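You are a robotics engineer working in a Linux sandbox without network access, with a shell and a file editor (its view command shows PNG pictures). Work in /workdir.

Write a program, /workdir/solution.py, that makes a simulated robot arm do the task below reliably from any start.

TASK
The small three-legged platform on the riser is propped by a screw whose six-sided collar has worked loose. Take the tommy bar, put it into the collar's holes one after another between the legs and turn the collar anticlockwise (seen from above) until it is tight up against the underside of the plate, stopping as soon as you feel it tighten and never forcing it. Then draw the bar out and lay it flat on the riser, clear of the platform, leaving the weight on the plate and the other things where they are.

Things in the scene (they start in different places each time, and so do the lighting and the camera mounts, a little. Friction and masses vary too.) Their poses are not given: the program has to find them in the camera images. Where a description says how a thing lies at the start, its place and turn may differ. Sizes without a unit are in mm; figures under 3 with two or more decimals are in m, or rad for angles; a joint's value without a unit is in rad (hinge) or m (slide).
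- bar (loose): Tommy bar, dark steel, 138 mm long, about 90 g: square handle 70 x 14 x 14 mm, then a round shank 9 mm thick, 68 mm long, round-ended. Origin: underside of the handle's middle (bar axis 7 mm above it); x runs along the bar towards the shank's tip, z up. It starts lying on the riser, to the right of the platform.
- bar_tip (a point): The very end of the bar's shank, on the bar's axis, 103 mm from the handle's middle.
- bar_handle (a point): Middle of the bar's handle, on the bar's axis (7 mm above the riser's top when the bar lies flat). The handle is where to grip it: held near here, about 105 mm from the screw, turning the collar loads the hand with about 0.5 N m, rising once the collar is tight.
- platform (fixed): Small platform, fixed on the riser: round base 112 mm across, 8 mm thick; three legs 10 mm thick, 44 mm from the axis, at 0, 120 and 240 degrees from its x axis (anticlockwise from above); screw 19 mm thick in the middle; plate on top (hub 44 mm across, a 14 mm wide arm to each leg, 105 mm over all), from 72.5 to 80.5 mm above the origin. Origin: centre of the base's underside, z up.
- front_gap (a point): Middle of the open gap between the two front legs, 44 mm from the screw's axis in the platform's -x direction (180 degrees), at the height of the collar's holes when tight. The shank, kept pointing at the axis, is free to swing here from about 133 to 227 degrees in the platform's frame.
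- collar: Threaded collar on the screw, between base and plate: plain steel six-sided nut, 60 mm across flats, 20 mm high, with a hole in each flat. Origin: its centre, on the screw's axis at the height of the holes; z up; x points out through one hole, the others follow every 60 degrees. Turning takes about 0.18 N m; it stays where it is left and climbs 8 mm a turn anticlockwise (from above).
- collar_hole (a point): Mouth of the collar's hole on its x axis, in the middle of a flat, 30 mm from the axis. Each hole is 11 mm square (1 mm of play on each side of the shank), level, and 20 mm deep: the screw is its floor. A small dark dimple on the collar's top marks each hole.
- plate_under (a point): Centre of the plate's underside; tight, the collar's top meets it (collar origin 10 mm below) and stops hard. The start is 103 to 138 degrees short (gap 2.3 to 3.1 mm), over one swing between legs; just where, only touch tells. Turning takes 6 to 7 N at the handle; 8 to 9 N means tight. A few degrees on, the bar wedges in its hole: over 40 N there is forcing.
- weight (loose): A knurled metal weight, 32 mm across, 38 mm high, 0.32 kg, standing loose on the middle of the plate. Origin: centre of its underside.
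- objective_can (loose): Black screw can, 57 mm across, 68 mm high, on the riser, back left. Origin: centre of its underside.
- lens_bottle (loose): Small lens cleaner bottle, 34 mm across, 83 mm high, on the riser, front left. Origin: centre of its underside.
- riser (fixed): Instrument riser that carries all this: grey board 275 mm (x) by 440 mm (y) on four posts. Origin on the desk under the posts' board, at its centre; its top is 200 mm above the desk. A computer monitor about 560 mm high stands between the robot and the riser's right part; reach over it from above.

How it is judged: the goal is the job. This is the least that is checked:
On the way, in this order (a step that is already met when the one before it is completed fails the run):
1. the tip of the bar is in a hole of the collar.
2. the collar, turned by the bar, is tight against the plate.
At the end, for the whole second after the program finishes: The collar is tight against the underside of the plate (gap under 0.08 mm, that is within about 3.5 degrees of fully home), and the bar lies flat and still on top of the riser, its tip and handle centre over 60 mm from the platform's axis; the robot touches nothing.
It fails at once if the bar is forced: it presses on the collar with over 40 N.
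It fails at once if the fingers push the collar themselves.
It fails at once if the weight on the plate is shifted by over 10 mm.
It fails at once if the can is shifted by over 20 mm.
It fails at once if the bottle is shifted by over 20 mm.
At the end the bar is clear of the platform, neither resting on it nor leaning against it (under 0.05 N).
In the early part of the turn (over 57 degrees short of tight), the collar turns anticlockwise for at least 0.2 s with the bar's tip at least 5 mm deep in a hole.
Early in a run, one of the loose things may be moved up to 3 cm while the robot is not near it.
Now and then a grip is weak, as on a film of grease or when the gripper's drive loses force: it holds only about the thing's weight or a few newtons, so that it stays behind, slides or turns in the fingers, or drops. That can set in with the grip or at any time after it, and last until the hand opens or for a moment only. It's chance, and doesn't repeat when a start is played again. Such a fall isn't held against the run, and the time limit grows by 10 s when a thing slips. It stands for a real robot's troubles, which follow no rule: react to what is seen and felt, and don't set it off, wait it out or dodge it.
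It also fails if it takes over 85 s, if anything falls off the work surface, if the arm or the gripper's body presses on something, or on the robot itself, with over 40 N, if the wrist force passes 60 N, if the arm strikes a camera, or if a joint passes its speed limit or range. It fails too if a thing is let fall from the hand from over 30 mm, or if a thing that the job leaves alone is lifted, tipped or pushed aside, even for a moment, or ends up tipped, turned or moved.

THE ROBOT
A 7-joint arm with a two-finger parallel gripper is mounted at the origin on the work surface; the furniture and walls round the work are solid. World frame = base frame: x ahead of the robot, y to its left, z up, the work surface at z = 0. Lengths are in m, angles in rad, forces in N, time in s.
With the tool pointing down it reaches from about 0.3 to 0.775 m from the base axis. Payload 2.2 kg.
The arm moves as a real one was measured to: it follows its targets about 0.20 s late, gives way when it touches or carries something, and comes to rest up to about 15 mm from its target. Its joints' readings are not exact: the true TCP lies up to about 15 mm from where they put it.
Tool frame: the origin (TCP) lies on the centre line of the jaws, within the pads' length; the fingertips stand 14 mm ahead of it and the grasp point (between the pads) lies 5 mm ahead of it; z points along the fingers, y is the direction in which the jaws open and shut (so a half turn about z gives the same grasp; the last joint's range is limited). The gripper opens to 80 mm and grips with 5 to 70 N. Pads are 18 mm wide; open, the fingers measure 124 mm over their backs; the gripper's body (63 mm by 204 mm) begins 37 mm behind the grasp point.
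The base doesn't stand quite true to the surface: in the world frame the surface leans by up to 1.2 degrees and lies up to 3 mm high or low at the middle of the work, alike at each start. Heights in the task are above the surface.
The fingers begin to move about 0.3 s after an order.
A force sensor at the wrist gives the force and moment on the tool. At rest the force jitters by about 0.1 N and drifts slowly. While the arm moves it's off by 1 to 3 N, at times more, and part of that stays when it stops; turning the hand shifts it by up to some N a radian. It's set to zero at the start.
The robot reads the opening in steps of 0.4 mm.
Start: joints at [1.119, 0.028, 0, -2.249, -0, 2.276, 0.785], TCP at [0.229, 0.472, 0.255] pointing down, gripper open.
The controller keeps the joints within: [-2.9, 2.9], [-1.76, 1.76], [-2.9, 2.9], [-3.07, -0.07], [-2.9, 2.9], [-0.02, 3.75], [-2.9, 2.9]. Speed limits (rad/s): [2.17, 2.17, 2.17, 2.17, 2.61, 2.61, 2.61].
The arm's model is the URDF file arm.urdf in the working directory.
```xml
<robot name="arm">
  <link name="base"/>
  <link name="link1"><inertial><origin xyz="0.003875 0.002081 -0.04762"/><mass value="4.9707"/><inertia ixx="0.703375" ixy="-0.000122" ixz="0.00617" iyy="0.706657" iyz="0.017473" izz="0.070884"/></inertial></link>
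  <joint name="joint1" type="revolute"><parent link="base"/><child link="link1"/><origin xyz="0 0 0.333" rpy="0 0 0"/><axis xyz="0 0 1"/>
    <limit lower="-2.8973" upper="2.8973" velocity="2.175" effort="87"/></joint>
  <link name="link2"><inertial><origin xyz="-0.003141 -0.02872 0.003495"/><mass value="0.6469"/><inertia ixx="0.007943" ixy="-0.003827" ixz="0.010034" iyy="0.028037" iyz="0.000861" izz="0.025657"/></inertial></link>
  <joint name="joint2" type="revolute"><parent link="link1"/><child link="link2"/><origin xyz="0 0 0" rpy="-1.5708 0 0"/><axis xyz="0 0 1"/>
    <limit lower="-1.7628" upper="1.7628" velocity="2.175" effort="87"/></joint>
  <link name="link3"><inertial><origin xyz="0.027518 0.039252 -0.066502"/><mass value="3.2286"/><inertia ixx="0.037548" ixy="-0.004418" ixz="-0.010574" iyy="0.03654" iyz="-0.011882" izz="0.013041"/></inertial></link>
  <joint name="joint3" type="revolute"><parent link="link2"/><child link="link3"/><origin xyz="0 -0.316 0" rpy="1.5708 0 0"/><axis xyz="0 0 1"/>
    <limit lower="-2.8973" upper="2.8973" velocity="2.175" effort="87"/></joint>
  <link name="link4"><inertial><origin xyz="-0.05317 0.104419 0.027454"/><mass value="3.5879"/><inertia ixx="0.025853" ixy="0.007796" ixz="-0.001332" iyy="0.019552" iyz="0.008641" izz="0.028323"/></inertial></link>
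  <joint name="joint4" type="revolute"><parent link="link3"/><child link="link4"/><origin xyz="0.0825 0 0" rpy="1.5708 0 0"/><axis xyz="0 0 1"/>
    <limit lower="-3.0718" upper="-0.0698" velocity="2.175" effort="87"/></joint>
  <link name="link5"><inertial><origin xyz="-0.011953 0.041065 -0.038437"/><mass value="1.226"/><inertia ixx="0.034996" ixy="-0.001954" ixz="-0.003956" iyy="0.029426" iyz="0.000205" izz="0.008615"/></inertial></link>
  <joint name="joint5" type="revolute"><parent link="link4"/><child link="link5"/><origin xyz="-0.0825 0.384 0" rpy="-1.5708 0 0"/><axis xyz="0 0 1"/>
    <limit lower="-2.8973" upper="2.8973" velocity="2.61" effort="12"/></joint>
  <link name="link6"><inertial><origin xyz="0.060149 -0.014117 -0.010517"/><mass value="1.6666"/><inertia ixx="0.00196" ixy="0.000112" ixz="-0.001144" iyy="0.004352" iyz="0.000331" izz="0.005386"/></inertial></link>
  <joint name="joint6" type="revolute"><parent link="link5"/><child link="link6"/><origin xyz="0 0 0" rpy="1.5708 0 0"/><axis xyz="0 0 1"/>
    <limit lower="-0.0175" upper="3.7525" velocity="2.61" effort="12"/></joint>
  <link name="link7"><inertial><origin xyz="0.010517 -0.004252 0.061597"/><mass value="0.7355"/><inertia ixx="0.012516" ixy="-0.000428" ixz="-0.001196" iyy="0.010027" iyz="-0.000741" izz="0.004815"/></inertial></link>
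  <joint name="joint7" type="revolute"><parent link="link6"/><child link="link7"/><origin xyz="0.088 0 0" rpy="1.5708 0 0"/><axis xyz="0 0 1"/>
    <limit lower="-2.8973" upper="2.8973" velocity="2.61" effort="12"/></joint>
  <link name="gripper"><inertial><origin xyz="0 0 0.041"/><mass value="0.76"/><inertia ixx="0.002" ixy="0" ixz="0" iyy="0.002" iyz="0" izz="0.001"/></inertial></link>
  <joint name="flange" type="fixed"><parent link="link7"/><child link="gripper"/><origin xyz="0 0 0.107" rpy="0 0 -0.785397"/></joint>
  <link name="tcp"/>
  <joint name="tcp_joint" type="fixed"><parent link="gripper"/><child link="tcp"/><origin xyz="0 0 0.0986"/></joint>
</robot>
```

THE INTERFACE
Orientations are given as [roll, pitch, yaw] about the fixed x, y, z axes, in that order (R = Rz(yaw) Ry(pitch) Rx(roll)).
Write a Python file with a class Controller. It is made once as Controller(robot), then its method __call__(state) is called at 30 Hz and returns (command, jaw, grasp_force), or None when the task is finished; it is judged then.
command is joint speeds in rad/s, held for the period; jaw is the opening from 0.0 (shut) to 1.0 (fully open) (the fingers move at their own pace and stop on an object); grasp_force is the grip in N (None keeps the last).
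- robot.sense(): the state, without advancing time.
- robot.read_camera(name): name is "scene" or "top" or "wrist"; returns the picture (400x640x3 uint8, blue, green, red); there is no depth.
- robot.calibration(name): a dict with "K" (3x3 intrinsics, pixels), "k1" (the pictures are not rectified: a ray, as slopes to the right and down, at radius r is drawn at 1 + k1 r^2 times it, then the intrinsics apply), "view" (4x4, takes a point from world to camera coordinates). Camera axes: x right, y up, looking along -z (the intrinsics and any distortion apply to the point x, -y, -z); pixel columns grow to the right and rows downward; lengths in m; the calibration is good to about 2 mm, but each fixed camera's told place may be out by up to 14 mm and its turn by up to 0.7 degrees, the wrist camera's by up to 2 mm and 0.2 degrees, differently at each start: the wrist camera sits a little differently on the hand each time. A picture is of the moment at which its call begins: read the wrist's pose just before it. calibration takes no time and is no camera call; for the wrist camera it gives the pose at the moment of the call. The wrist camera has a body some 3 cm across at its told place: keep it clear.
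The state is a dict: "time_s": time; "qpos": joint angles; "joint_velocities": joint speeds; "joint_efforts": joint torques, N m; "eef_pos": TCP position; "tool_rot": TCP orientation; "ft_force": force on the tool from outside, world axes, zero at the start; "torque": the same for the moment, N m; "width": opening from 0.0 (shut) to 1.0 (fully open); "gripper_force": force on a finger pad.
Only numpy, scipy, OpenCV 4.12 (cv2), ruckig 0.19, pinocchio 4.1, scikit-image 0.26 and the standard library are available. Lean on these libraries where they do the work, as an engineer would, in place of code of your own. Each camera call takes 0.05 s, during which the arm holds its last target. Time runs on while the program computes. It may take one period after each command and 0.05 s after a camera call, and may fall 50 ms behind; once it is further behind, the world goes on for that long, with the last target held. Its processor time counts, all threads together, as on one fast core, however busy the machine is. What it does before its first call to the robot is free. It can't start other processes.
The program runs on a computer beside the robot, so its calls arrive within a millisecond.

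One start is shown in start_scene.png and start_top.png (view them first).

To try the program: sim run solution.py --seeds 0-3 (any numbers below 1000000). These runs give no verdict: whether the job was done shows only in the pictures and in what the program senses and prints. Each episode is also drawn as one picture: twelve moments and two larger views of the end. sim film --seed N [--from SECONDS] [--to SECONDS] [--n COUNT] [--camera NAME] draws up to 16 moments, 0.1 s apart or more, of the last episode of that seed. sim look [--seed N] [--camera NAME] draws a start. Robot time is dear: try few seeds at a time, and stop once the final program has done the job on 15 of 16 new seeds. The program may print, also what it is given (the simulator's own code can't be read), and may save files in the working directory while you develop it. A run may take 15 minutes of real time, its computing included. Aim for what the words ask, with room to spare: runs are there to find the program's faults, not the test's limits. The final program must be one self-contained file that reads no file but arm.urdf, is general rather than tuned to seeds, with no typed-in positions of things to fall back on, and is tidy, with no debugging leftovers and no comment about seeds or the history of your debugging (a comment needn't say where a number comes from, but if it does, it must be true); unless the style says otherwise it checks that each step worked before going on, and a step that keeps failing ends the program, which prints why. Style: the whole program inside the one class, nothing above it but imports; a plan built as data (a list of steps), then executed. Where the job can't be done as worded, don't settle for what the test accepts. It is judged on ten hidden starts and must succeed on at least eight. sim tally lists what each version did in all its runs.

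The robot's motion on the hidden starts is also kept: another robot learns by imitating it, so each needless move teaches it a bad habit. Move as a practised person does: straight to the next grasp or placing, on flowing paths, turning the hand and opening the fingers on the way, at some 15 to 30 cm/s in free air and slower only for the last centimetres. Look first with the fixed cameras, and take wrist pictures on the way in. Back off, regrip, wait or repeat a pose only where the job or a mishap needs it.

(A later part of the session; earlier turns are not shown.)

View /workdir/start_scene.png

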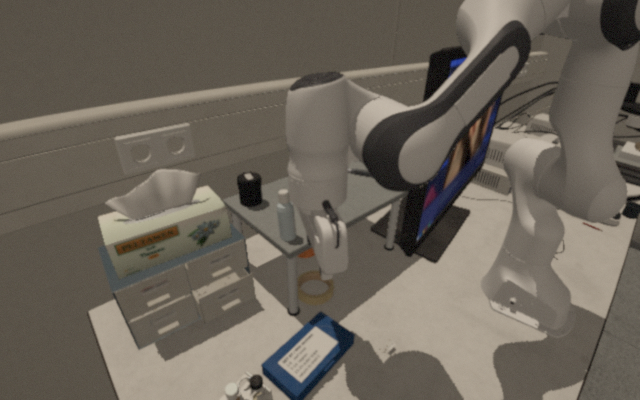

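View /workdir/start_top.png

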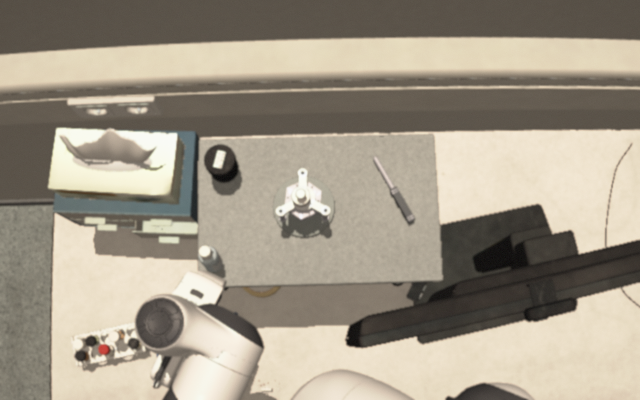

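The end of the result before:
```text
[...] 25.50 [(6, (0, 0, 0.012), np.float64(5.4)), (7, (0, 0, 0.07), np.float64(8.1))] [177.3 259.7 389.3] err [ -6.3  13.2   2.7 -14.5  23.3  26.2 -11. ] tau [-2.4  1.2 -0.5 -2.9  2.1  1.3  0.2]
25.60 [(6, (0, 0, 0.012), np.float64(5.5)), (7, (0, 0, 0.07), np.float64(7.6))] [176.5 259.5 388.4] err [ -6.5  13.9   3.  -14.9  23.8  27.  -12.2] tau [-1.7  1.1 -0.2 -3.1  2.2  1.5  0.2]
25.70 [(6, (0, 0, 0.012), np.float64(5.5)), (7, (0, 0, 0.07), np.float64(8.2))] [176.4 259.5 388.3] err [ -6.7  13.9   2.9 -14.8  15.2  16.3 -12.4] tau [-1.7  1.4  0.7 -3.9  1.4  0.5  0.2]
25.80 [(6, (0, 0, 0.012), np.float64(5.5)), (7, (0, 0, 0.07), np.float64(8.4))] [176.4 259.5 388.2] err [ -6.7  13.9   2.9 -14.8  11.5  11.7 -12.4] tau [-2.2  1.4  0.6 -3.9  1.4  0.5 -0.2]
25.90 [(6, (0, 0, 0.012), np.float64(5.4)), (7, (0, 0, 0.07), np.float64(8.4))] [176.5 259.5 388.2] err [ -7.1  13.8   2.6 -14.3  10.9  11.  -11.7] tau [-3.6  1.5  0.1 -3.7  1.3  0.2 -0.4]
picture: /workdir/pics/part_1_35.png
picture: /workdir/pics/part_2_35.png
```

```bash
cd /workdir && cat > dev/e10.py <<'E'
from dev.ed import Ed
e=Ed()
e.rep("(6, (0, 0, 0.012), 0.05), (6, (0, 0, -0.02), 0.05)","(6, (0, 0, 0.012), 0.056), (6, (0, 0, -0.02), 0.056)")
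e.rep("        return np.array([x, left]) + self.MONITOR_HALF * (way + [-way[1], way[0]]), way","        return np.array([x, left]) + self.MONITOR_HALF * np.array([-way[1], way[0]]), way")
e.between("        points -= self.axis[:2] + end","    def _over",'''        along, across = np.array([way, [-way[1], way[0]]]) @ (points - self.axis[:2] - end).T
        beyond = np.array([-along, np.abs(across) - self.MONITOR_HALF])
        gaps = np.linalg.norm(np.maximum(beyond, 0), axis=0) + np.minimum(beyond.max(axis=0), 0)
        return (gaps - [radius for _, _, radius in self.ARM_BALLS]).min()

''')
e.between("    def _choose_swing(self):","    def _transfer",'''    def _choose_swing(self):
        """The hand's lean and the range of the hole's headings that keep clear of the monitor, can and bottle."""
        headings = self.cal[self.YAW] + np.linspace(-self.HALF_SWING, self.HALF_SWING - self.HOLE_LAG, 9)
        fine = np.linspace(headings[0], headings[-1], 41)
        first, last = np.triu_indices(len(fine), np.searchsorted(fine - fine[0], self.HOLE_STEP + np.radians(1)))
        balls, best = self._balls()[1], (-np.inf,)
        for lean in np.radians([0, 15, 26, 35, 44]):
            rooms = []
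            for heading in headings:
                poses = [self._pose({**self.goal, **self._at_hole(heading + lead, back), "lean": lean})
                         for lead, back in ((0, self.TIP_OUT), (self.HOLE_LAG, self.TIP_IN))]
                handle = self._raised(self.axis, self.HOLE_HEIGHT) - np.outer(np.linspace(0.08, 0.175, 6),
                                                                              self._ahead(heading))
                gaps = np.linalg.norm(handle[:, None] - balls[:, :3], axis=2) - balls[:, 3] - 0.01
                rooms.append(min(gaps.min(initial=1.0), *map(self._monitor_room, poses),
                                 *(self._hand_room(pose, 0.014, balls) for pose in poses)))
            rooms = np.interp(fine, headings, rooms)
            room = np.array([rooms[i:j + 1].min() for i, j in zip(first, last)])
            merit = 2 * np.minimum(room, 0.012) + 0.01 * (fine[last] - fine[first]) - 0.005 * lean
            best = max(best, (merit.max(), lean, fine[first[merit.argmax()]], fine[last[merit.argmax()]]))
        _, self.lean, self.first_heading, self.last_heading = best

''')
e.rep("    MOST_FAILURES","    HOLE_LAG = np.radians(5)  # by which the hole trails the bar that pushes it\n    MOST_FAILURES")
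e.save()
E
python -m dev.e10; cat dev/t1.py | head -20; cat > dev/a32.py <<'E'
from dev.show import *
import time,re
np.set_printoptions(precision=0,suppress=True,linewidth=220)
src=open('solution.py').read().replace("fine[last[merit.argmax()]]))","fine[last[merit.argmax()]],room[merit.argmax()]))").replace("self.last_heading = best","self.last_heading,self.room = best")
for a,b in zip(sys.argv[1::2],sys.argv[2::2]): assert a in src;src=src.replace(a,b)
g={};exec(src,g);C=g['Controller']
pr=pickle.load(open(glob.glob('dev/probe_*.pkl')[0],'rb'));cal=pr['top'][1]
if not os.path.exists('dev/starts.pkl'):
    out=[]
    for f in sorted(glob.glob('pics/look_*top*.png')):
        c=C(None);v=c.View(cv2.imread(f,0).astype(np.float32),cal['K'],cal['k1'],pin.SE3(np.diag([1.,-1,-1,1])@cal['view']))
        fd=c._find_legs(v,c._under_camera(v,.2805),(.3,.45),.001);c.top_axis=np.r_[fd[0][:2],.2];c.cal=np.r_[np.zeros(15),c.top_axis,fd[1],0]
        b=c._find_bar(v,c.axis+[0,-.17,.007],.14);e,w=c._find_monitor(v);c._see_loose_things(v)
        sh=np.array([.2157,.211])-e;c.cal[15:17]+=sh
        out.append((f,c.cal,(b[0]-c.top_axis,b[1]),c.loose))
    pickle.dump(out,open('dev/starts.pkl','wb'))
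R=[]
for f,cal,bar,loose in pickle.load(open('dev/starts.pkl','rb')):
    c=C(None);c.cal=cal;c.bar=bar;c.loose=loose;c.monitor=np.array([.2157,.211])-c.axis[:2],np.array([np.sin(.157),-np.cos(.157)])
    try: gr,op=c._choose_grasp()
    except Exception as e: print(f,e);continue
    c.goal=gr;P=c._pose(gr);t=time.process_time();c._choose_swing();t=time.process_time()-t
    R.append((c.room,'%s %s yaw %.0f bar %s %.0f grip %.0f open %.0f mon %.0f hand %.0f | lean,first,last %s room %.1f %.0fms'%(f[10:13],c.axis[:2]*1e3,np.degrees(cal[18]),bar[0][:2]*1e3,np.degrees(bar[1]),gr['hold'][0]*1e3,op*1e3,1e3*c._monitor_room(P),1e3*c._hand_room(P,op,np.vstack(c._balls())),np.degrees([c.lean,c.first_heading,c.last_heading]),c.room*1e3,t*1e3)))
for r in sorted(R): print(r[1])
E
sed -i 's/^import time,re/import time,re,os/' dev/a32.py; ls pics | grep look | head -4; python -m dev.a32
```

```text
from dev.u import *
import pinocchio as pin, time
from solution import Controller
c=Controller.__new__(Controller);cv2.setNumThreads(1)
cal=pickle.load(open(glob.glob('dev/probe_*.pkl')[0],'rb'))['top'][1]
fw=pin.SE3(np.diag([1.,-1,-1,1])@cal['view']);ims=[]
for s in range(1,41):
    im=cv2.imread('pics/look_%d.png'%s);v=c.View(cv2.cvtColor(im,6).astype(np.float32),cal['K'],cal['k1'],fw);t=[time.time()]
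    L=c._find_legs(v,c._under_camera(v,.2805),(.3,.45),.001);t.append(time.time())
    if L is None: print(s,'no legs');continue
    p,yaw=L
    b=c._find_bar(v,np.r_[p[0],p[1]-.18,.207],.14,np.radians(np.arange(0,180,5)));t.append(time.time())
    h=b[1];mo=c._find_monitor(v);t.append(time.time())
    near=p[:2]+[-.03,.13];can=c._find_can(v,near,.13);bo=[c._find_bottle(v,p[:2]+[-.09,.13],.1,[p[:2]+.03*c._ahead(yaw+k*2.094)[:2] for k in range(3)]+([can] if can is not None else []))];bo=[x for x in bo if x is not None];t.append(time.time())
    print(s,bo,round(c.dbg,2),np.diff(t).round(3))
    im=cv2.resize(im,None,fx=2,fy=2);P=lambda x:tuple(np.int32(c._project(v,np.array(x))*2+.5))
    for k in range(3): cv2.circle(im,P(p+.044*c._ahead(yaw+k*2.094)),6,(0,0,255),2)
    cv2.line(im,P(b[0]),P(b[0]+.103*c._ahead(h)),(0,0,255),2);cv2.line(im,P([*mo[0],.45]),P([*(mo[0]+.15*mo[1]),.45]),(0,255,0),2)
    if can is not None: cv2.circle(im,P([*can,.26]),34,(0,255,0),2)
    for x in bo: cv2.circle(im,P([*x,.283]),14,(255,0,0),2)
look_1.png
look_10.png
look_11.png
look_12.png
```

```bash
cd /workdir && rm dev/starts.pkl; sed -i "s/sorted(glob.glob('pics\/look_\*top\*.png'))/['pics\/look_%d.png'%k for k in range(1,41)]/" dev/a32.py; python -m dev.a32
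```

```text
35. [453. 225.] yaw 13 bar [ -28. -126.] 15 grip 96 open 46 mon 31 hand 10 | lean,first,last [ 44. -29.  32.] room -1.7 17ms
29. [432. 314.] yaw -3 bar [  11. -242.] 40 grip 88 open 40 mon 16 hand 88 | lean,first,last [ 15. -33.  34.] room -1.4 17ms
19. [446. 350.] yaw -6 bar [  21. -207.] 35 grip 88 open 40 mon 46 hand 58 | lean,first,last [  0. -30.  31.] room 0.1 17ms
9.p [449. 315.] yaw 8 bar [ -24. -234.] 45 grip 88 open 40 mon 25 hand 91 | lean,first,last [ 15. -32.  45.] room 1.0 17ms
20. [463. 318.] yaw 5 bar [ -15. -216.] 20 grip 88 open 40 mon 27 hand 57 | lean,first,last [  0. -20.  42.] room 3.6 17ms
24. [479. 317.] yaw 3 bar [ -11. -193.] 20 grip 88 open 40 mon 34 hand 37 | lean,first,last [  0. -21.  40.] room 5.2 17ms
27. [478. 301.] yaw -3 bar [ -66. -208.] 25 grip 88 open 40 mon 31 hand 64 | lean,first,last [  0. -31.  31.] room 6.5 17ms
39. [465. 321.] yaw -1 bar [ -10. -216.] 15 grip 88 open 40 mon 27 hand 65 | lean,first,last [  0. -27.  34.] room 7.2 17ms
28. [480. 277.] yaw -7 bar [ -41. -125.] 25 grip 88 open 59 mon 50 hand 7 | lean,first,last [ 15. -37.  28.] room 7.3 17ms
14. [446. 328.] yaw 12 bar [ -23. -210.] 35 grip 88 open 40 mon 42 hand 57 | lean,first,last [ 15. -30.  47.] room 8.1 17ms
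34. [433. 328.] yaw 8 bar [   4. -193.] 30 grip 88 open 40 mon 47 hand 33 | lean,first,last [ 15. -34.  45.] room 8.9 17ms
25. [441. 293.] yaw -1 bar [ -28. -225.] 30 grip 88 open 40 mon 18 hand 69 | lean,first,last [ 15. -37.  32.] room 10.0 17ms
5.p [497. 273.] yaw -1 bar [ -51. -153.] 40 grip 88 open 40 mon 40 hand 34 | lean,first,last [  0. -31.  36.] room 10.7 17ms
6.p [488. 314.] yaw -1 bar [ -76. -204.] 35 grip 88 open 40 mon 41 hand 78 | lean,first,last [  0. -25.  36.] room 11.5 17ms
21. [469. 245.] yaw -8 bar [ -31. -155.] 10 grip 88 open 40 mon 22 hand 8 | lean,first,last [ 26. -40.  23.] room 11.7 17ms
8.p [478. 331.] yaw 11 bar [ -57. -259.] 20 grip 88 open 40 mon 18 hand 102 | lean,first,last [  0. -17.  48.] room 11.8 17ms
12. [467. 249.] yaw -6 bar [ -21. -114.] 20 grip 114 open 46 mon 45 hand 12 | lean,first,last [ 35. -44.  27.] room 12.0 17ms
10. [467. 226.] yaw -4 bar [ -20. -121.] 35 grip 96 open 43 mon 31 hand 7 | lean,first,last [ 44. -46.  27.] room 12.0 17ms
18. [490. 280.] yaw -6 bar [ -73. -182.] 40 grip 88 open 40 mon 34 hand 53 | lean,first,last [ 15. -42.  31.] room 12.1 17ms
26. [442. 280.] yaw 8 bar [ -25. -202.] 25 grip 88 open 40 mon 23 hand 41 | lean,first,last [ 26. -34.  37.] room 12.4 17ms
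38. [468. 300.] yaw 6 bar [ -41. -207.] 30 grip 88 open 40 mon 28 hand 56 | lean,first,last [ 26. -36.  43.] room 12.5 17ms
31. [471. 266.] yaw 2 bar [ -39. -161.] 5 grip 88 open 40 mon 30 hand 10 | lean,first,last [ 35. -40.  37.] room 12.8 17ms
36. [429. 272.] yaw 1 bar [ -14. -194.] 30 grip 88 open 40 mon 23 hand 36 | lean,first,last [ 26. -41.  34.] room 12.8 17ms
40. [448. 287.] yaw -9 bar [ -23. -204.] 5 grip 88 open 40 mon 20 hand 59 | lean,first,last [ 15. -43.  28.] room 12.8 17ms
22. [451. 280.] yaw 6 bar [  12. -202.] 20 grip 88 open 40 mon 13 hand 52 | lean,first,last [ 26. -36.  37.] room 12.9 17ms
13. [466. 334.] yaw -2 bar [  14. -234.] 25 grip 88 open 40 mon 23 hand 83 | lean,first,last [  0. -26.  35.] room 13.3 17ms
32. [435. 336.] yaw -1 bar [ -12. -261.] 40 grip 88 open 40 mon 22 hand 109 | lean,first,last [  0. -35.  28.] room 13.5 17ms
30. [453. 226.] yaw 4 bar [ -30. -151.] 15 grip 88 open 46 mon 18 hand 12 | lean,first,last [ 35. -38.  23.] room 13.5 17ms
16. [502. 226.] yaw -1 bar [ -44. -142.] 35 grip 88 open 40 mon 18 hand 22 | lean,first,last [ 26. -43.  21.] room 13.6 17ms
23. [474. 244.] yaw -8 bar [   6. -134.] 35 grip 88 open 80 mon 21 hand 7 | lean,first,last [ 35. -50.  29.] room 13.8 17ms
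1.p [505. 260.] yaw 14 bar [ -20. -193.] 25 grip 88 open 40 mon 11 hand 31 | lean,first,last [  0. -28.  51.] room 13.9 17ms
3.p [507. 315.] yaw 5 bar [ -60. -193.] 25 grip 88 open 40 mon 38 hand 51 | lean,first,last [  0. -21.  42.] room 14.0 17ms
2.p [443. 233.] yaw -5 bar [   8. -135.] 25 grip 88 open 80 mon 14 hand 10 | lean,first,last [ 35. -47.  26.] room 14.1 17ms
33. [466. 260.] yaw -2 bar [   5. -157.] 35 grip 88 open 56 mon 22 hand 12 | lean,first,last [ 35. -44.  35.] room 14.3 17ms
11. [442. 273.] yaw -9 bar [ -37. -169.] 35 grip 88 open 40 mon 38 hand 30 | lean,first,last [ 26. -51.  28.] room 15.0 17ms
37. [493. 227.] yaw 7 bar [ -66. -158.] 20 grip 88 open 40 mon 15 hand 31 | lean,first,last [ 44. -35.  28.] room 15.2 17ms
17. [463. 237.] yaw 1 bar [   6. -144.] 35 grip 88 open 46 mon 21 hand 10 | lean,first,last [ 35. -41.  26.] room 15.5 17ms
4.p [498. 254.] yaw -5 bar [ -10. -169.] 50 grip 88 open 40 mon 18 hand 37 | lean,first,last [ 26. -47.  28.] room 15.7 17ms
15. [450. 273.] yaw -7 bar [  -5. -163.] 35 grip 88 open 40 mon 34 hand 10 | lean,first,last [ 26. -49.  30.] room 17.8 17ms
7.p [517. 311.] yaw -3 bar [ -64. -183.] 35 grip 88 open 40 mon 41 hand 62 | lean,first,last [  0. -45.  34.] room 22.5 17ms
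```

```bash
cd /workdir && python - <<'E'
from dev.ed import Ed
e=Ed()
e.rep("    HALF_SWING = np.radians(42)\n","    SWING = np.radians([-42, 44.5])  # of the bar, about the middle of the gap between the legs\n")
e.rep("np.linspace(-self.HALF_SWING, self.HALF_SWING - self.HOLE_LAG, 9)","np.linspace(self.SWING[0], self.SWING[1] - self.HOLE_LAG, 9)")
e.save()
E
python -m dev.a32 | head -12; echo; python -m dev.a32 '-c["pitch"], c["heading"])' '-c["pitch"]+.1*c["lean"]*self._roll(c["heading"]), c["heading"])' | head -12; sim tally | tail -12
```

```text
35. [453. 225.] yaw 13 bar [ -28. -126.] 15 grip 96 open 46 mon 31 hand 10 | lean,first,last [ 44. -29.  32.] room -1.6 17ms
29. [432. 314.] yaw -3 bar [  11. -242.] 40 grip 88 open 40 mon 16 hand 88 | lean,first,last [ 15. -32.  37.] room -0.4 17ms
9.p [449. 315.] yaw 8 bar [ -24. -234.] 45 grip 88 open 40 mon 25 hand 91 | lean,first,last [ 15. -31.  46.] room 0.9 17ms
19. [446. 350.] yaw -6 bar [  21. -207.] 35 grip 88 open 40 mon 46 hand 58 | lean,first,last [  0. -28.  33.] room 2.2 17ms
20. [463. 318.] yaw 5 bar [ -15. -216.] 20 grip 88 open 40 mon 27 hand 57 | lean,first,last [  0. -19.  44.] room 3.4 17ms
27. [478. 301.] yaw -3 bar [ -66. -208.] 25 grip 88 open 40 mon 31 hand 64 | lean,first,last [  0. -30.  37.] room 6.2 17ms
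39. [465. 321.] yaw -1 bar [ -10. -216.] 15 grip 88 open 40 mon 27 hand 65 | lean,first,last [  0. -26.  35.] room 7.6 17ms
28. [480. 277.] yaw -7 bar [ -41. -125.] 25 grip 88 open 59 mon 50 hand 7 | lean,first,last [ 15. -36.  29.] room 7.6 17ms
14. [446. 328.] yaw 12 bar [ -23. -210.] 35 grip 88 open 40 mon 42 hand 57 | lean,first,last [ 15. -30.  48.] room 8.0 17ms
34. [433. 328.] yaw 8 bar [   4. -193.] 30 grip 88 open 40 mon 47 hand 33 | lean,first,last [ 15. -34.  47.] room 9.1 17ms
25. [441. 293.] yaw -1 bar [ -28. -225.] 30 grip 88 open 40 mon 18 hand 69 | lean,first,last [ 15. -37.  32.] room 9.7 17ms
24. [479. 317.] yaw 3 bar [ -11. -193.] 20 grip 88 open 40 mon 34 hand 37 | lean,first,last [  0. -19.  42.] room 10.1 17ms

29. [432. 314.] yaw -3 bar [  11. -242.] 40 grip 88 open 40 mon 16 hand 88 | lean,first,last [ 15. -30.  37.] room 0.9 19ms
9.p [449. 315.] yaw 8 bar [ -24. -234.] 45 grip 88 open 40 mon 25 hand 91 | lean,first,last [ 15. -31.  46.] room 2.1 19ms
19. [446. 350.] yaw -6 bar [  21. -207.] 35 grip 88 open 40 mon 46 hand 58 | lean,first,last [  0. -28.  33.] room 2.2 19ms
20. [463. 318.] yaw 5 bar [ -15. -216.] 20 grip 88 open 40 mon 27 hand 57 | lean,first,last [  0. -19.  44.] room 3.4 19ms
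35. [453. 225.] yaw 13 bar [ -28. -126.] 15 grip 96 open 46 mon 31 hand 10 | lean,first,last [ 44. -29.  32.] room 6.0 18ms
27. [478. 301.] yaw -3 bar [ -66. -208.] 25 grip 88 open 40 mon 31 hand 64 | lean,first,last [  0. -30.  37.] room 6.2 19ms
39. [465. 321.] yaw -1 bar [ -10. -216.] 15 grip 88 open 40 mon 27 hand 65 | lean,first,last [  0. -26.  35.] room 7.6 18ms
28. [480. 277.] yaw -7 bar [ -41. -125.] 25 grip 88 open 59 mon 50 hand 7 | lean,first,last [ 15. -34.  31.] room 8.8 19ms
14. [446. 328.] yaw 12 bar [ -23. -210.] 35 grip 88 open 40 mon 42 hand 57 | lean,first,last [ 15. -30.  48.] room 9.1 19ms
34. [433. 328.] yaw 8 bar [   4. -193.] 30 grip 88 open 40 mon 47 hand 33 | lean,first,last [ 15. -34.  47.] room 9.6 19ms
24. [479. 317.] yaw 3 bar [ -11. -193.] 20 grip 88 open 40 mon 34 hand 37 | lean,first,last [  0. -19.  42.] room 10.1 19ms
25. [441. 293.] yaw -1 bar [ -28. -225.] 30 grip 88 open 40 mon 18 hand 69 | lean,first,last [ 15. -37.  32.] room 10.3 19ms
version 2, dev/ex1.py: 1 runs, on seeds 0; peak wrist force 2 N, highest fall 0 mm, largest shift of a thing to be left alone 0 mm
version 3, dev/trial.py: 1 runs, on seeds 0; peak wrist force 14 N, highest fall 0 mm, largest shift of a thing to be left alone 0 mm
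version 4, dev/trial.py: 4 runs, on seeds 0,2,8,12; peak wrist force 11 N, highest fall 0 mm, largest shift of a thing to be left alone 0 mm
version 5, dev/trial.py: 2 runs, on seeds 11-12; peak wrist force 11 N, highest fall 0 mm, largest shift of a thing to be left alone 0 mm
version 6, dev/trial.py: 1 runs, on seeds 14; peak wrist force 8 N, highest fall 2 mm, largest shift of a thing to be left alone 0 mm
version 7, dev/trial.py: 1 runs, on seeds 14; peak wrist force 11 N, highest fall 0 mm, largest shift of a thing to be left alone 0 mm
version 8, dev/trial.py: 1 runs, on seeds 19; peak wrist force 0 N, highest fall 0 mm, largest shift of a thing to be left alone 0 mm
version 9, dev/trial.py: 1 runs, on seeds 19; peak wrist force 12 N, highest fall 28 mm, largest shift of a thing to be left alone 0 mm
version 10, dev/trial.py: 1 runs, on seeds 19; peak wrist force 8 N, highest fall 22 mm, largest shift of a thing to be left alone 0 mm
version 11, dev/trial.py: 1 runs, on seeds 19; peak wrist force 10 N, highest fall 28 mm, largest shift of a thing to be left alone 0 mm
version 12, dev/trial.py: 4 runs, on seeds 20,23,35-36; peak wrist force 10 N, highest fall 0 mm, largest shift of a thing to be left alone 0 mm
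The program as it stands hasn't run.
```

```bash
cd /workdir && cat > dev/a33.py <<'E'
from dev.show import *
from solution import Controller as C
np.set_printoptions(precision=0,suppress=True,linewidth=220)
for f,cal,bar,loose in pickle.load(open('dev/starts.pkl','rb')):
    if int(f[10:-4]) not in (29,9,20): continue
    c=C(None);c.cal=cal;c.bar=bar;c.loose=loose;c.monitor=np.array([.2157,.211])-c.axis[:2],np.array([np.sin(.157),-np.cos(.157)]);c.goal,_=c._choose_grasp()
    H=cal[18]+np.radians(np.linspace(-42,40,9));print(f,{k:v*1e3 for k,v in loose.items()},np.degrees(H))
    for lean in (0,15,26):
        P=[c._pose({**c.goal,**c._at_hole(h,.04),'lean':np.radians(lean)}) for h in H];r=[];who=[]
        for p in P: c._monitor_room(p);r.append(c._monitor_room(p));who.append(int(clr(c.posture).argmin()))
        print('  ',lean,'mon',1e3*np.array(r),who,'hand',1e3*np.array([c._hand_room(p,.014,c._balls()[1]) for p in P]))
print(list(enumerate((j,v) for j,V in S.items() for v in V))[14:])
E
python -m dev.a33
```

```text
pics/look_9.png {'can': array([ 82., 104.]), 'bottle': array([-90., 112.])} [-34. -23. -13.  -3.   7.  18.  28.  38.  48.]
   0 mon [93. 72. 57. 50. 32. 14. -1. -9. -5.] [33, 33, 33, 33, 23, 23, 23, 23, 23] hand [ -0.  17.  17.  17.  29.  50.  72.  95. 117.]
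   15 mon [93. 72. 60. 59. 64. 59. 37. 16. -3.] [33, 33, 33, 33, 33, 23, 23, 23, 23] hand [ -0.  17.  13.   3.  14.  38.  63.  87. 110.]
   26 mon [93. 72. 62. 63. 67. 72. 64. 38. 14.] [33, 33, 33, 33, 33, 33, 23, 23, 23] hand [ -0.  16.  10.  -7.  10.  33.  58.  83. 101.]
pics/look_20.png {'can': array([ 68., 106.]), 'bottle': array([-110.,   91.])} [-37. -27. -17.  -7.   4.  14.  24.  34.  45.]
   0 mon [112.  90.  74.  61.  42.  25.  11.   3.   5.] [1, 33, 33, 23, 23, 23, 23, 23, 23] hand [ -9. -11.  10.  17.  17.  21.  38.  60.  83.]
   15 mon [112.  90.  76.  72.  76.  68.  48.  27.   8.] [1, 33, 33, 33, 33, 23, 23, 23, 23] hand [ -9. -11.  10.   9.  -1.  -0.  25.  50.  74.]
   26 mon [112.  90.  77.  76.  80.  84.  75.  49.  24.] [1, 33, 33, 33, 33, 33, 23, 23, 23] hand [ -9. -11.   9.   4. -13.  -3.  20.  45.  70.]
pics/look_29.png {'can': array([68., 96.]), 'bottle': array([-83., 105.])} [-45. -34. -24. -14.  -4.   7.  17.  27.  37.]
   0 mon [112.  86.  63.  45.  38.  32.  14.  -3. -17.] [1, 33, 33, 33, 33, 23, 23, 23, 23] hand [-19.  -3.  16.  17.  17.  28.  47.  69.  91.]
   15 mon [112.  86.  63.  48.  43.  47.  56.  39.  18.] [1, 33, 33, 33, 33, 33, 33, 23, 23] hand [-19.  -3.  16.  13.   6.  15.  37.  61.  83.]
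   26 mon [112.  86.  63.  50.  48.  51.  55.  64.  40.] [1, 33, 33, 33, 33, 33, 33, 32, 27] hand [-19.  -3.  16.  11.  -1.  13.  32.  56.  79.]
[(14, (5, (0, 0.055, 0, 0.055))), (15, (5, (0, 0.075, 0, 0.055))), (16, (5, (0, 0, -0.26, 0.055))), (17, (5, (0, 0, -0.225, 0.055))), (18, (5, (0, 0.035, -0.18, 0.047))), (19, (5, (0, 0.07, -0.14, 0.035))), (20, (5, (0, 0.08, -0.11, 0.035))), (21, (5, (0, 0.085, -0.08, 0.035))), (22, (5, (0, 0.085, -0.05, 0.04))), (23, (6, (0, 0, 0.012, 0.05))), (24, (6, (0, 0, -0.02, 0.05))), (25, (6, (0.088, 0.035, 0, 0.047))), (26, (6, (0.088, -0.01, 0, 0.047))), (27, (7, (0, 0, 0.07, 0.05))), (28, (7, (0.04, 0.04, 0.085, 0.035))), (29, (7, (-0.053032499999999996, -0.053032499999999996, 0.14, 0.035))), (30, (7, (-0.0247485, -0.0247485, 0.14, 0.035))), (31, (7, (0.0, 0.0, 0.14, 0.035))), (32, (7, (0.0247485, 0.0247485, 0.14, 0.035))), (33, (7, (0.053032499999999996, 0.053032499999999996, 0.14, 0.035)))]
```

```bash
cd /workdir && cat > dev/e11.py <<'E'
from dev.ed import Ed
e=Ed()
e.between("    def _roll(self","    def _solve",'''    def _pose(self, c):
        """The TCP's pose for the coordinates c.

        The lean sets in as the swing brings the wrist towards the monitor; the steepest also dips the tip a little.
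        """
        u = np.clip((c["heading"] - self.lean_from) / np.radians(45), 0, 1)
        roll, dip = u * u * (3 - 2 * u) * np.array([c["lean"], 0.45 * max(c["lean"] - np.radians(35), 0)])
        turn = pin.rpy.rpyToMatrix(-roll, dip - c["pitch"], c["heading"])
        return pin.SE3(turn, c["aim"] - turn[:, 0] * c["back"]) * self._held(c["hold"]).inverse()

''')
e.between("    def _choose_swing(self):","    def _transfer",'''    def _swing_room(self, heading, balls):
        """The least gap to the monitor and the balls, before the hole with this heading and when pushing it round."""
        poses = [self._pose({**self.goal, **self._at_hole(heading + lead, back)})
                 for lead, back in ((0, self.TIP_OUT), (self.HOLE_LAG, self.TIP_IN))]
        bar = self._raised(self.axis, self.HOLE_HEIGHT) - np.outer(np.linspace(0.08, 0.175, 6), self._ahead(heading))
        gaps = np.linalg.norm(bar[:, None] - balls[:, :3], axis=2) - balls[:, 3] - 0.01
        return min(gaps.min(initial=1.0), *map(self._monitor_room, poses),
                   *(self._hand_room(pose, 2 * self.BAR_HALF, balls) for pose in poses))

    def _choose_swing(self):
        """The hand's lean and the range of the hole's headings that keep clear of the monitor, can and bottle."""
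        headings = self.cal[self.YAW] + np.linspace(self.SWING[0], self.SWING[1] - self.HOLE_LAG, 11)
        fine = np.linspace(headings[0], headings[-1], 41)
        first, last = np.triu_indices(len(fine), np.searchsorted(fine - fine[0], self.HOLE_STEP + np.radians(1)))
        balls, choices = self._balls()[1], []
        leans = [(0, 0), *itertools.product((15, 26, 35, 44), (-25, -10)), (15, 3), (26, 3)]
        for self.lean, self.lean_from in np.radians(leans):
            rooms = np.interp(fine, headings, [self._swing_room(heading, balls) for heading in headings])
            room = np.array([rooms[i:j + 1].min() for i, j in zip(first, last)])
            merit = 2 * np.minimum(room, 0.012) + 0.01 * (fine[last] - fine[first]) - 0.005 * self.lean
            best = merit.argmax()
            choices.append((merit[best], self.lean, self.lean_from, fine[first[best]], fine[last[best]]))
        _, self.lean, self.lean_from, self.first_heading, self.last_heading = max(choices)

''')
e.rep("self.lean, self.hole, self.misses = 0.0, None, 0","self.lean, self.lean_from, self.hole, self.misses = 0.0, 0.0, None, 0")
# swing end and hole choice
e.rep("self._note_hole(max(bearing - np.radians(3.5), self.hole))","self._note_hole(max(bearing - self.HOLE_LAG, self.hole))")
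e.rep("        began = self.now\n","        began, finish = self.now, self.last_heading + self.HOLE_LAG\n")
e.rep("bearing > self.last_heading - 0.005","bearing > finish - 0.005");e.rep("0.12 + 3 * (self.last_heading - bearing)","0.12 + 3 * (finish - bearing)")
e.between("        first = self.first_heading - np.radians(1)","        return first +",'''        first = self.first_heading - np.radians(3)
        if near is not None:
            first = np.clip(near - self.HOLE_STEP / 2, first - np.radians(1), first + np.radians(3))
''')
e.rep('''        end = self._move(1.45, **self._at_hole(self._next_hole(), self.TIP_OUT), **self._latest())
''','''        end = self._move(1.25 + 0.45 * self.lean, **self._at_hole(self._next_hole(), self.TIP_OUT), **self._latest())
''')
e.save()
e=Ed('dev/a32.py');e.rep('''replace("fine[last[merit.argmax()]]))","fine[last[merit.argmax()]],room[merit.argmax()]))").replace("self.last_heading = best","self.last_heading,self.room = best")''','''replace("fine[last[best]]))","fine[last[best]],room[best]))").replace("self.last_heading = max(","self.last_heading,self.room = max(")''');e.rep("[c.lean,c.first","[c.lean,c.lean_from,c.first");e.save()
e=Ed('dev/wrap.py');e.rep("('lean','first","('lean','lean_from','first");e.save()
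E
python -m dev.e11; python -m dev.a32 | head -24; sed -n '/def _choose_place/,/def _at_hole/p;/def _lay_down/,/def _check_end/p' solution.py
```

```text
19. [446. 350.] yaw -6 bar [  21. -207.] 35 grip 88 open 40 mon 46 hand 58 | lean,first,last [  0.   0. -28.  33.] room 3.8 45ms
35. [453. 225.] yaw 13 bar [ -28. -126.] 15 grip 96 open 46 mon 31 hand 10 | lean,first,last [ 44. -25. -29.  32.] room 5.5 46ms
20. [463. 318.] yaw 5 bar [ -15. -216.] 20 grip 88 open 40 mon 27 hand 57 | lean,first,last [ 26.   3. -17.  44.] room 8.7 45ms
24. [479. 317.] yaw 3 bar [ -11. -193.] 20 grip 88 open 40 mon 34 hand 37 | lean,first,last [  0.   0. -19.  42.] room 9.4 45ms
5.p [497. 273.] yaw -1 bar [ -51. -153.] 40 grip 88 open 40 mon 40 hand 34 | lean,first,last [ 26. -10. -31.  34.] room 11.9 45ms
17. [463. 237.] yaw 1 bar [   6. -144.] 35 grip 88 open 46 mon 21 hand 10 | lean,first,last [ 44. -25. -41.  34.] room 11.9 46ms
27. [478. 301.] yaw -3 bar [ -66. -208.] 25 grip 88 open 40 mon 31 hand 64 | lean,first,last [ 15. -10. -28.  35.] room 11.9 46ms
21. [469. 245.] yaw -8 bar [ -31. -155.] 10 grip 88 open 40 mon 22 hand 8 | lean,first,last [ 26. -25. -40.  23.] room 12.0 45ms
39. [465. 321.] yaw -1 bar [ -10. -216.] 15 grip 88 open 40 mon 27 hand 65 | lean,first,last [ 15.   3. -24.  39.] room 12.0 46ms
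10. [467. 226.] yaw -4 bar [ -20. -121.] 35 grip 96 open 43 mon 31 hand 7 | lean,first,last [ 44. -25. -46.  29.] room 12.0 46ms
40. [448. 287.] yaw -9 bar [ -23. -204.] 5 grip 88 open 40 mon 20 hand 59 | lean,first,last [ 15. -25. -43.  29.] room 12.1 45ms
22. [451. 280.] yaw 6 bar [  12. -202.] 20 grip 88 open 40 mon 13 hand 52 | lean,first,last [ 26. -10. -36.  37.] room 12.1 45ms
36. [429. 272.] yaw 1 bar [ -14. -194.] 30 grip 88 open 40 mon 23 hand 36 | lean,first,last [ 26. -10. -41.  34.] room 12.1 45ms
38. [468. 300.] yaw 6 bar [ -41. -207.] 30 grip 88 open 40 mon 28 hand 56 | lean,first,last [ 26. -10. -36.  43.] room 12.2 46ms
29. [432. 314.] yaw -3 bar [  11. -242.] 40 grip 88 open 40 mon 16 hand 88 | lean,first,last [ 15.   3. -24.  37.] room 12.3 45ms
6.p [488. 314.] yaw -1 bar [ -76. -204.] 35 grip 88 open 40 mon 41 hand 78 | lean,first,last [  0.   0. -23.  38.] room 12.3 45ms
9.p [449. 315.] yaw 8 bar [ -24. -234.] 45 grip 88 open 40 mon 25 hand 91 | lean,first,last [ 26.   3. -27.  48.] room 12.4 46ms
28. [480. 277.] yaw -7 bar [ -41. -125.] 25 grip 88 open 59 mon 50 hand 7 | lean,first,last [ 26. -10. -30.  33.] room 12.4 46ms
34. [433. 328.] yaw 8 bar [   4. -193.] 30 grip 88 open 40 mon 47 hand 33 | lean,first,last [ 15.   3. -34.  45.] room 12.5 46ms
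23. [474. 244.] yaw -8 bar [   6. -134.] 35 grip 88 open 80 mon 21 hand 7 | lean,first,last [ 35. -25. -50.  30.] room 12.7 46ms
12. [467. 249.] yaw -6 bar [ -21. -114.] 20 grip 114 open 46 mon 45 hand 12 | lean,first,last [ 44. -25. -44.  33.] room 12.7 45ms
33. [466. 260.] yaw -2 bar [   5. -157.] 35 grip 88 open 56 mon 22 hand 12 | lean,first,last [ 35. -10. -44.  35.] room 12.9 46ms
32. [435. 336.] yaw -1 bar [ -12. -261.] 40 grip 88 open 40 mon 22 hand 109 | lean,first,last [ 15.   3. -37.  38.] room 13.0 46ms
25. [441. 293.] yaw -1 bar [ -28. -225.] 30 grip 88 open 40 mon 18 hand 69 | lean,first,last [ 26.   3. -37.  38.] room 13.2 46ms
    def _choose_place(self, bar, holds, bar_room, fingers):
        """Coordinates that have the bar lie as near to the pose bar as leaves room for it, the hand and the arm.

        holds lists the holds to choose from, each with its cost; fingers gives the opening for a shift and a turn
        of the bar. Returns the coordinates and the opening.
        """
        middle, heading = bar
        balls = np.vstack(self._balls())
        options = [(cost + abs(aside) + 0.07 * abs(askew), hold, aside, askew) for cost, hold in holds
                   for aside in (0, -0.008, 0.008, -0.015, 0.015, -0.021) for askew in np.radians([0, 8, -8, 16])]
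        best = (np.inf, None)
        for effort, hold, aside, askew in sorted(options, key=lambda option: option[0]):
            if effort > best[0]:
                break
            ahead = self.HANDLE_TO_TIP - hold[0]
            point = middle + ahead * self._ahead(heading) + aside * self._ahead(heading + np.pi / 2)
            place, opening = self._over(self.axis + point, heading + askew, hold), fingers(aside, askew)
            pose = self._pose(place)
            room = self._hand_room(pose, opening, balls)
            gap = self._bar_room(point - ahead * self._ahead(heading + askew), heading + askew)
            cost = effort + 20 * max(0.007 - room, 0) + 8 * max(bar_room - gap, 0)
            if cost < best[0]:
                cost += 3 * max(0.012 - self._monitor_room(pose), 0)
            if cost < best[0]:
                best = cost, (place, opening, room)
        place, opening, room = best[1]
        if room < 0 or self._monitor_room(self._pose(place)) < -0.015:
            raise self.Impasse("there is no room for the hand at the bar's place")
        return place, opening

    def _choose_grasp(self):
        """A grip near the bar's balance point. If the hand is aside or askew, the fingers slide the bar to it."""
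        holds = [(1.6 * behind, self._hold_at(self.GRIP_AHEAD - behind)) for behind in (0, 0.008, 0.016, 0.026)]
        return self._choose_place(self.bar, holds, min(self._bar_room(*self.bar), 0.002),
                                  lambda aside, askew: min(0.04 + 2 * abs(aside) + 0.02 * abs(askew), 0.08))

    def _at_hole(self, heading, back, height=None):
    def _lay_down(self):
        """Lays the bar about where it lay at first, lets go and rises."""
        latest = self._latest()
        place, opening = self._choose_place(self.home, [(0, latest["hold"])], 0.014, lambda aside, askew: 0.034)
        wait = 0.0
        if np.linalg.norm((self._pose(place).translation - self._pose(self.goal).translation)[:2]) > 0.03:
            self._move(0.8, aim=self._raised(self.goal["aim"]))
            wait = self._transfer(0.45, **{**place, **latest, "aim": self._raised(place["aim"])}) - 0.6 - self.now
        end = self._move(1.45, wait, **place)
        yield from self._until(end - 0.7)
        self.zero, self.touching = self.load.copy(), True
        while self.now < end - 0.15 or (self._tip().translation[2] > place["aim"][2] + 0.012 and self.now < end + 0.5):
            if self._felt(np.eye(3))[0, 2] > 3:
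                self.slipping, self.grip_force = True, self.LIGHT_GRIP
            yield from self._tick()
        self.opening, self.holding, self.touching = opening, False, False
        yield from self._until(self.now + 0.5)
        ahead = self.HANDLE_TO_TIP - place["hold"][0]
        self.bar = place["aim"] - ahead * self._ahead(place["heading"]) - self.axis, place["heading"]
        self.arrival = self._move(0.9, aim=self._raised(place["aim"], 0.09)) + 0.7
        yield from self._until(self.arrival - 0.7)

    def _check_end(self):
```

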